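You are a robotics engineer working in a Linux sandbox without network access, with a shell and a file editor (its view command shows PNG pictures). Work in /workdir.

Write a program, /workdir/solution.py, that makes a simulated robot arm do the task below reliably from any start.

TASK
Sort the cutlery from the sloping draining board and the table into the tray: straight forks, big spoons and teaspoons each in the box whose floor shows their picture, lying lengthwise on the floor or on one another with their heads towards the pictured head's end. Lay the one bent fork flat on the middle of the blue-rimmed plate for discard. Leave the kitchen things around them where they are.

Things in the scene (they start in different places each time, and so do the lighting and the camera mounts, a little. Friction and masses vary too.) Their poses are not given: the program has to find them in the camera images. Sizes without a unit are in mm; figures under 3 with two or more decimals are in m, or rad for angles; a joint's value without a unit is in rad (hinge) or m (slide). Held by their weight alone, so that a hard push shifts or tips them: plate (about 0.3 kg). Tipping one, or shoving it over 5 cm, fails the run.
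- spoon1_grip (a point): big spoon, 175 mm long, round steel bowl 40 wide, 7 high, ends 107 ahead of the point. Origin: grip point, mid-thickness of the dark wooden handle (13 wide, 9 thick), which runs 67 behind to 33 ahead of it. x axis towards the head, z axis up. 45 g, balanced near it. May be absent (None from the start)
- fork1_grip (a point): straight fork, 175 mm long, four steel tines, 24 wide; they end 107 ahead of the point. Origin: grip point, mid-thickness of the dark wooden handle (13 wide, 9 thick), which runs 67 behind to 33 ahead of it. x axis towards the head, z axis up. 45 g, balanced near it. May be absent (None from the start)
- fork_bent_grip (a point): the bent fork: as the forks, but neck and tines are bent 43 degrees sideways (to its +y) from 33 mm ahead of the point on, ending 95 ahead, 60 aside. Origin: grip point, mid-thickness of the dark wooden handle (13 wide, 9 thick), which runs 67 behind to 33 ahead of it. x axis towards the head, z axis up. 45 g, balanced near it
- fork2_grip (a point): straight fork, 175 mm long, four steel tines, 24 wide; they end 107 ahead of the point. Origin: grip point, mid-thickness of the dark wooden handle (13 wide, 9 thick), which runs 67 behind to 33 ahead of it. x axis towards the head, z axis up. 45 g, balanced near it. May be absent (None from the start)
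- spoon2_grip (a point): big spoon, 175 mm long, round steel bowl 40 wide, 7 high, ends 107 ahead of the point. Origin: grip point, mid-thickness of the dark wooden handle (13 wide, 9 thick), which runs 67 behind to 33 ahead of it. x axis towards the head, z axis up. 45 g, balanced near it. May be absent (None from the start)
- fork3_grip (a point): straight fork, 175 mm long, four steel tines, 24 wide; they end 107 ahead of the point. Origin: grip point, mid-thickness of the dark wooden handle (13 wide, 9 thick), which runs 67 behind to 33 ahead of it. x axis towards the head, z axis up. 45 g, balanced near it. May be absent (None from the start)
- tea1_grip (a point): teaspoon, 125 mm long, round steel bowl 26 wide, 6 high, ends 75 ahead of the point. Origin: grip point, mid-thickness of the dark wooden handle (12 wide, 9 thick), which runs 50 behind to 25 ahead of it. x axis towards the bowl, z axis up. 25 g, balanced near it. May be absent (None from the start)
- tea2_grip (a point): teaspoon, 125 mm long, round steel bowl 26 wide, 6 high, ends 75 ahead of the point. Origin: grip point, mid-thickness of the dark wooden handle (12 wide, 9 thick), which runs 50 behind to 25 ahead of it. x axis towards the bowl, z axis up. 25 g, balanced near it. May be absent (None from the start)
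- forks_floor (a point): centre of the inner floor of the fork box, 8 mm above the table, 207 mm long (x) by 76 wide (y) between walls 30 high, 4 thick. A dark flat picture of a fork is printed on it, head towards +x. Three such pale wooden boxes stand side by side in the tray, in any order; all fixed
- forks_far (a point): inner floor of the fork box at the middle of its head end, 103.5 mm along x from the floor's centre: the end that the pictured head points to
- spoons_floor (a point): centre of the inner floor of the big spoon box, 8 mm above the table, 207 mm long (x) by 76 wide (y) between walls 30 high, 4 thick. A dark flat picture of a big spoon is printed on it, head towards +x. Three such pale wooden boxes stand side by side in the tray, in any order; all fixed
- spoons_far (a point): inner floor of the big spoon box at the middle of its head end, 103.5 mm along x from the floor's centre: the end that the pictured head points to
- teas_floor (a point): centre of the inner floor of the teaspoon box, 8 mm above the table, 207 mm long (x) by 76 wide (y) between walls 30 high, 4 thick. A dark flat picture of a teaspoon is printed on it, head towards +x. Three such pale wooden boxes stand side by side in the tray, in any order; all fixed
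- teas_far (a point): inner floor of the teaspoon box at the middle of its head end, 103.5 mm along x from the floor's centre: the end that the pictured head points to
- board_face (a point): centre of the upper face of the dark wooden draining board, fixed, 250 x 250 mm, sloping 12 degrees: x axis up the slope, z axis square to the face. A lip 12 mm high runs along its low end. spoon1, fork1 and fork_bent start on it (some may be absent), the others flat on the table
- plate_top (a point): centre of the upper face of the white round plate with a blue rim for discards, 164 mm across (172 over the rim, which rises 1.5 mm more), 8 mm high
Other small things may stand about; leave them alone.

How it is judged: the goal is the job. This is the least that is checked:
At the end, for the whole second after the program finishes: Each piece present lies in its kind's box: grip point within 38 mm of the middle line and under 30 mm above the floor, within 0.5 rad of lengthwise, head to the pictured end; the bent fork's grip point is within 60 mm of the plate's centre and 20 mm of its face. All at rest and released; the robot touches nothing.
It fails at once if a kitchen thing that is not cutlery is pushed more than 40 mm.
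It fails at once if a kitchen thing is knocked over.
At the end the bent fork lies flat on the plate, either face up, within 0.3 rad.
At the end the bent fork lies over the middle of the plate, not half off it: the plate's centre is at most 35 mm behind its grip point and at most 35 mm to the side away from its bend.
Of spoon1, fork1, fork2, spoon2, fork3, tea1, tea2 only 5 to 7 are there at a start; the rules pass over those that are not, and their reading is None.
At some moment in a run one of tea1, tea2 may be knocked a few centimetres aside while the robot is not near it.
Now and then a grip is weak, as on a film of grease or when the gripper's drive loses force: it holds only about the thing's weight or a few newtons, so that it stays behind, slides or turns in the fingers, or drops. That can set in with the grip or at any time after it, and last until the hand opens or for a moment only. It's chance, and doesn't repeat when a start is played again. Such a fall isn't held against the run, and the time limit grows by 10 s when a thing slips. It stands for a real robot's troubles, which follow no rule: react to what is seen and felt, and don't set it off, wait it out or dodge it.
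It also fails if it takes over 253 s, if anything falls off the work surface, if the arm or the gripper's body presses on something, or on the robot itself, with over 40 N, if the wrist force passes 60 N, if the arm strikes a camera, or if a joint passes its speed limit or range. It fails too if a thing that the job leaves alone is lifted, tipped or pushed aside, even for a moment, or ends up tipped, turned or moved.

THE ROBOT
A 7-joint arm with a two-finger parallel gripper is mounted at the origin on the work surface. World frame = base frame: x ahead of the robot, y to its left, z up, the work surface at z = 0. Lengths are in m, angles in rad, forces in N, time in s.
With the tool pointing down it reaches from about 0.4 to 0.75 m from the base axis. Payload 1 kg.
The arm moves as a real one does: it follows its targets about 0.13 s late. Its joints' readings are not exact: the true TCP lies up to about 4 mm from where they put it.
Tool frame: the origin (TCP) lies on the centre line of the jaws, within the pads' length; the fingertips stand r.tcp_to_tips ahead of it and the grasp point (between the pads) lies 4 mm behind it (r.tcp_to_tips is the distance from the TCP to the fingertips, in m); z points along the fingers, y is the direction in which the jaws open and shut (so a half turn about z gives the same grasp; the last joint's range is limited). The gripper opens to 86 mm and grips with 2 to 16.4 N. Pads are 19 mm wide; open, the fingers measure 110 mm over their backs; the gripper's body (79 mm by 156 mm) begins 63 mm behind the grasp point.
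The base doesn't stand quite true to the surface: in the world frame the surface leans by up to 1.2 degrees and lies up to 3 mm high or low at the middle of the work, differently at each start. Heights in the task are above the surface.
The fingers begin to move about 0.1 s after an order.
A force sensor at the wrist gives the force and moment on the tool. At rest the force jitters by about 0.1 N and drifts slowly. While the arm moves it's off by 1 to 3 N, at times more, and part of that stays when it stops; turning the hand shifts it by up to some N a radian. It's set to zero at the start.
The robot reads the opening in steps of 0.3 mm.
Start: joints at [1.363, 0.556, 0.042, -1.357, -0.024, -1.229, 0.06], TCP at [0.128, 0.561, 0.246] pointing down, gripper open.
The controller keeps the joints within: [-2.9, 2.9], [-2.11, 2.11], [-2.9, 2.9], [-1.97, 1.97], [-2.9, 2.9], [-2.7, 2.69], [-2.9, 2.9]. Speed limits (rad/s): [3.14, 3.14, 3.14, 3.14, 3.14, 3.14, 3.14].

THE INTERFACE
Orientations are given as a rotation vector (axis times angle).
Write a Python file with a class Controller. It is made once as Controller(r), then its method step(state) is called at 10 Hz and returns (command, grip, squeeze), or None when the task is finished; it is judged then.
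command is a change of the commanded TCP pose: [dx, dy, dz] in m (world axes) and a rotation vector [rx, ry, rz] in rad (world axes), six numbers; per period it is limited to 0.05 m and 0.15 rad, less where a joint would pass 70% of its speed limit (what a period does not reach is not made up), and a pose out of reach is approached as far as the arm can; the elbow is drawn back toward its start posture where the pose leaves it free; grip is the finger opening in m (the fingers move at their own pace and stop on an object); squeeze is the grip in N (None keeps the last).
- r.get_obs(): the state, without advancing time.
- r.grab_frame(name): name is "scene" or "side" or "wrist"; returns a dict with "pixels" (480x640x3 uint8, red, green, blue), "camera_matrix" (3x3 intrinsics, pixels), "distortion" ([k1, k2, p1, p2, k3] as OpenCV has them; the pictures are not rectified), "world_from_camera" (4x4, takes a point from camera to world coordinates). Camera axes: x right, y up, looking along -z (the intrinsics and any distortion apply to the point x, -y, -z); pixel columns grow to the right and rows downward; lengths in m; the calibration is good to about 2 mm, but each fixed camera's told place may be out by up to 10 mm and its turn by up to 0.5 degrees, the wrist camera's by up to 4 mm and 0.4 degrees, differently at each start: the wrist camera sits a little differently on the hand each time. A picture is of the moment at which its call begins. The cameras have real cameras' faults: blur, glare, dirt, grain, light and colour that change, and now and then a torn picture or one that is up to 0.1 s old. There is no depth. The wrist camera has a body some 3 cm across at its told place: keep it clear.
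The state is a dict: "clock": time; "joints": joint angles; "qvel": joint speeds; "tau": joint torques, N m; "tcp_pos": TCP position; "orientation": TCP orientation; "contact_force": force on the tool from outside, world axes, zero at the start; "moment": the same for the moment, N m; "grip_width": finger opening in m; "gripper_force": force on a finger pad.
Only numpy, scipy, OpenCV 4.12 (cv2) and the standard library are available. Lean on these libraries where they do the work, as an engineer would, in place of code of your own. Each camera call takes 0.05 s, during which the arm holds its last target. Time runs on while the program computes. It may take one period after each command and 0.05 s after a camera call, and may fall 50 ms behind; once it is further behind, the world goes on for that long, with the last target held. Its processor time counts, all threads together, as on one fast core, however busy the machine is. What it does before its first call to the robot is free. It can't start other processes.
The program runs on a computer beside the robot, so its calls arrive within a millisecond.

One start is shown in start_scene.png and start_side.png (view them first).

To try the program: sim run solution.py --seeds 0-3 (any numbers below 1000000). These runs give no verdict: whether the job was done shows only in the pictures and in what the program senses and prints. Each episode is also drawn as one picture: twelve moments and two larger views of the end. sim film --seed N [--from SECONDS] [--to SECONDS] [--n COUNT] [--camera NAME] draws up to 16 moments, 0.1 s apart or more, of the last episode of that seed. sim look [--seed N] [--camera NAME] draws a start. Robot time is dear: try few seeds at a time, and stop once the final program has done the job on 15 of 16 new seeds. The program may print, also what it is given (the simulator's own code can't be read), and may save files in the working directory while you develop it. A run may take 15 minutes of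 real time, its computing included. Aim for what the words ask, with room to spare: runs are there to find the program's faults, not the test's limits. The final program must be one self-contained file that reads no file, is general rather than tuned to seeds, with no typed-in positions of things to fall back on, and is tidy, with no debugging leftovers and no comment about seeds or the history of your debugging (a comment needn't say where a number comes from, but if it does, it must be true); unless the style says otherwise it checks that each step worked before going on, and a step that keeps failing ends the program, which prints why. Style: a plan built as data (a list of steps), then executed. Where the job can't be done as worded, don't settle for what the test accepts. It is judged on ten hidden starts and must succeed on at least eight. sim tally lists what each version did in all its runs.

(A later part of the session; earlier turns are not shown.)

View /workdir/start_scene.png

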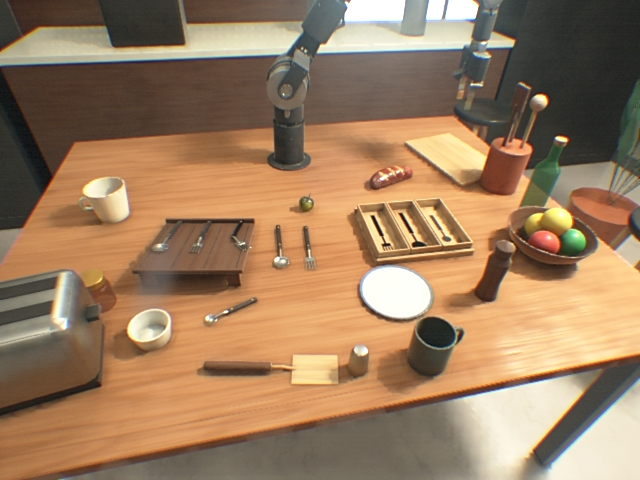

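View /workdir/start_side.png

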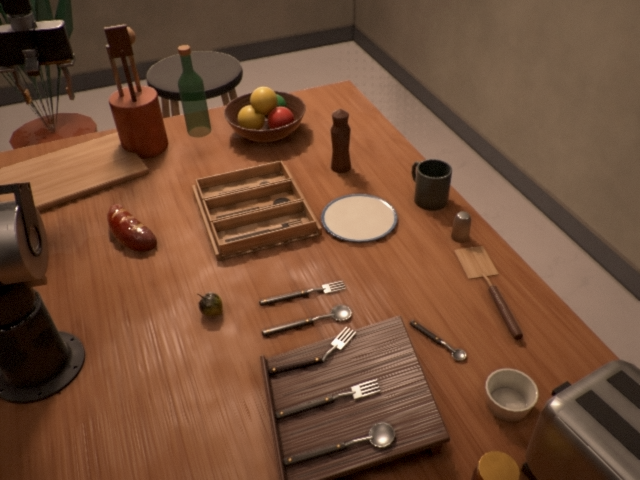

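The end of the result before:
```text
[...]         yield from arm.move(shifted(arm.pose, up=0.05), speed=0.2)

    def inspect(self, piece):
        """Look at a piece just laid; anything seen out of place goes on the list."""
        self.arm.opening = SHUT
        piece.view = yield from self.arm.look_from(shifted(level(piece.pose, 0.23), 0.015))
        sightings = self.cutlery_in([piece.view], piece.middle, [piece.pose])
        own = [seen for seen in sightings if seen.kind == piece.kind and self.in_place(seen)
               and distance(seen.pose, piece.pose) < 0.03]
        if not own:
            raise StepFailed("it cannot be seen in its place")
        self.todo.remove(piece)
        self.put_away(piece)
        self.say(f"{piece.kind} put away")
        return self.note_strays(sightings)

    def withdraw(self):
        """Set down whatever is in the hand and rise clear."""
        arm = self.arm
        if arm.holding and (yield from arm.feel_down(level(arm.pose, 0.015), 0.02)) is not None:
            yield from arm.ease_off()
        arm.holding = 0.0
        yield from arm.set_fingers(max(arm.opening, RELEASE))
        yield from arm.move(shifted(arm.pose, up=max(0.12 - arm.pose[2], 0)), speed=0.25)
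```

View /workdir/pics/film_32_102.png

View /workdir/pics/film_32_103.png

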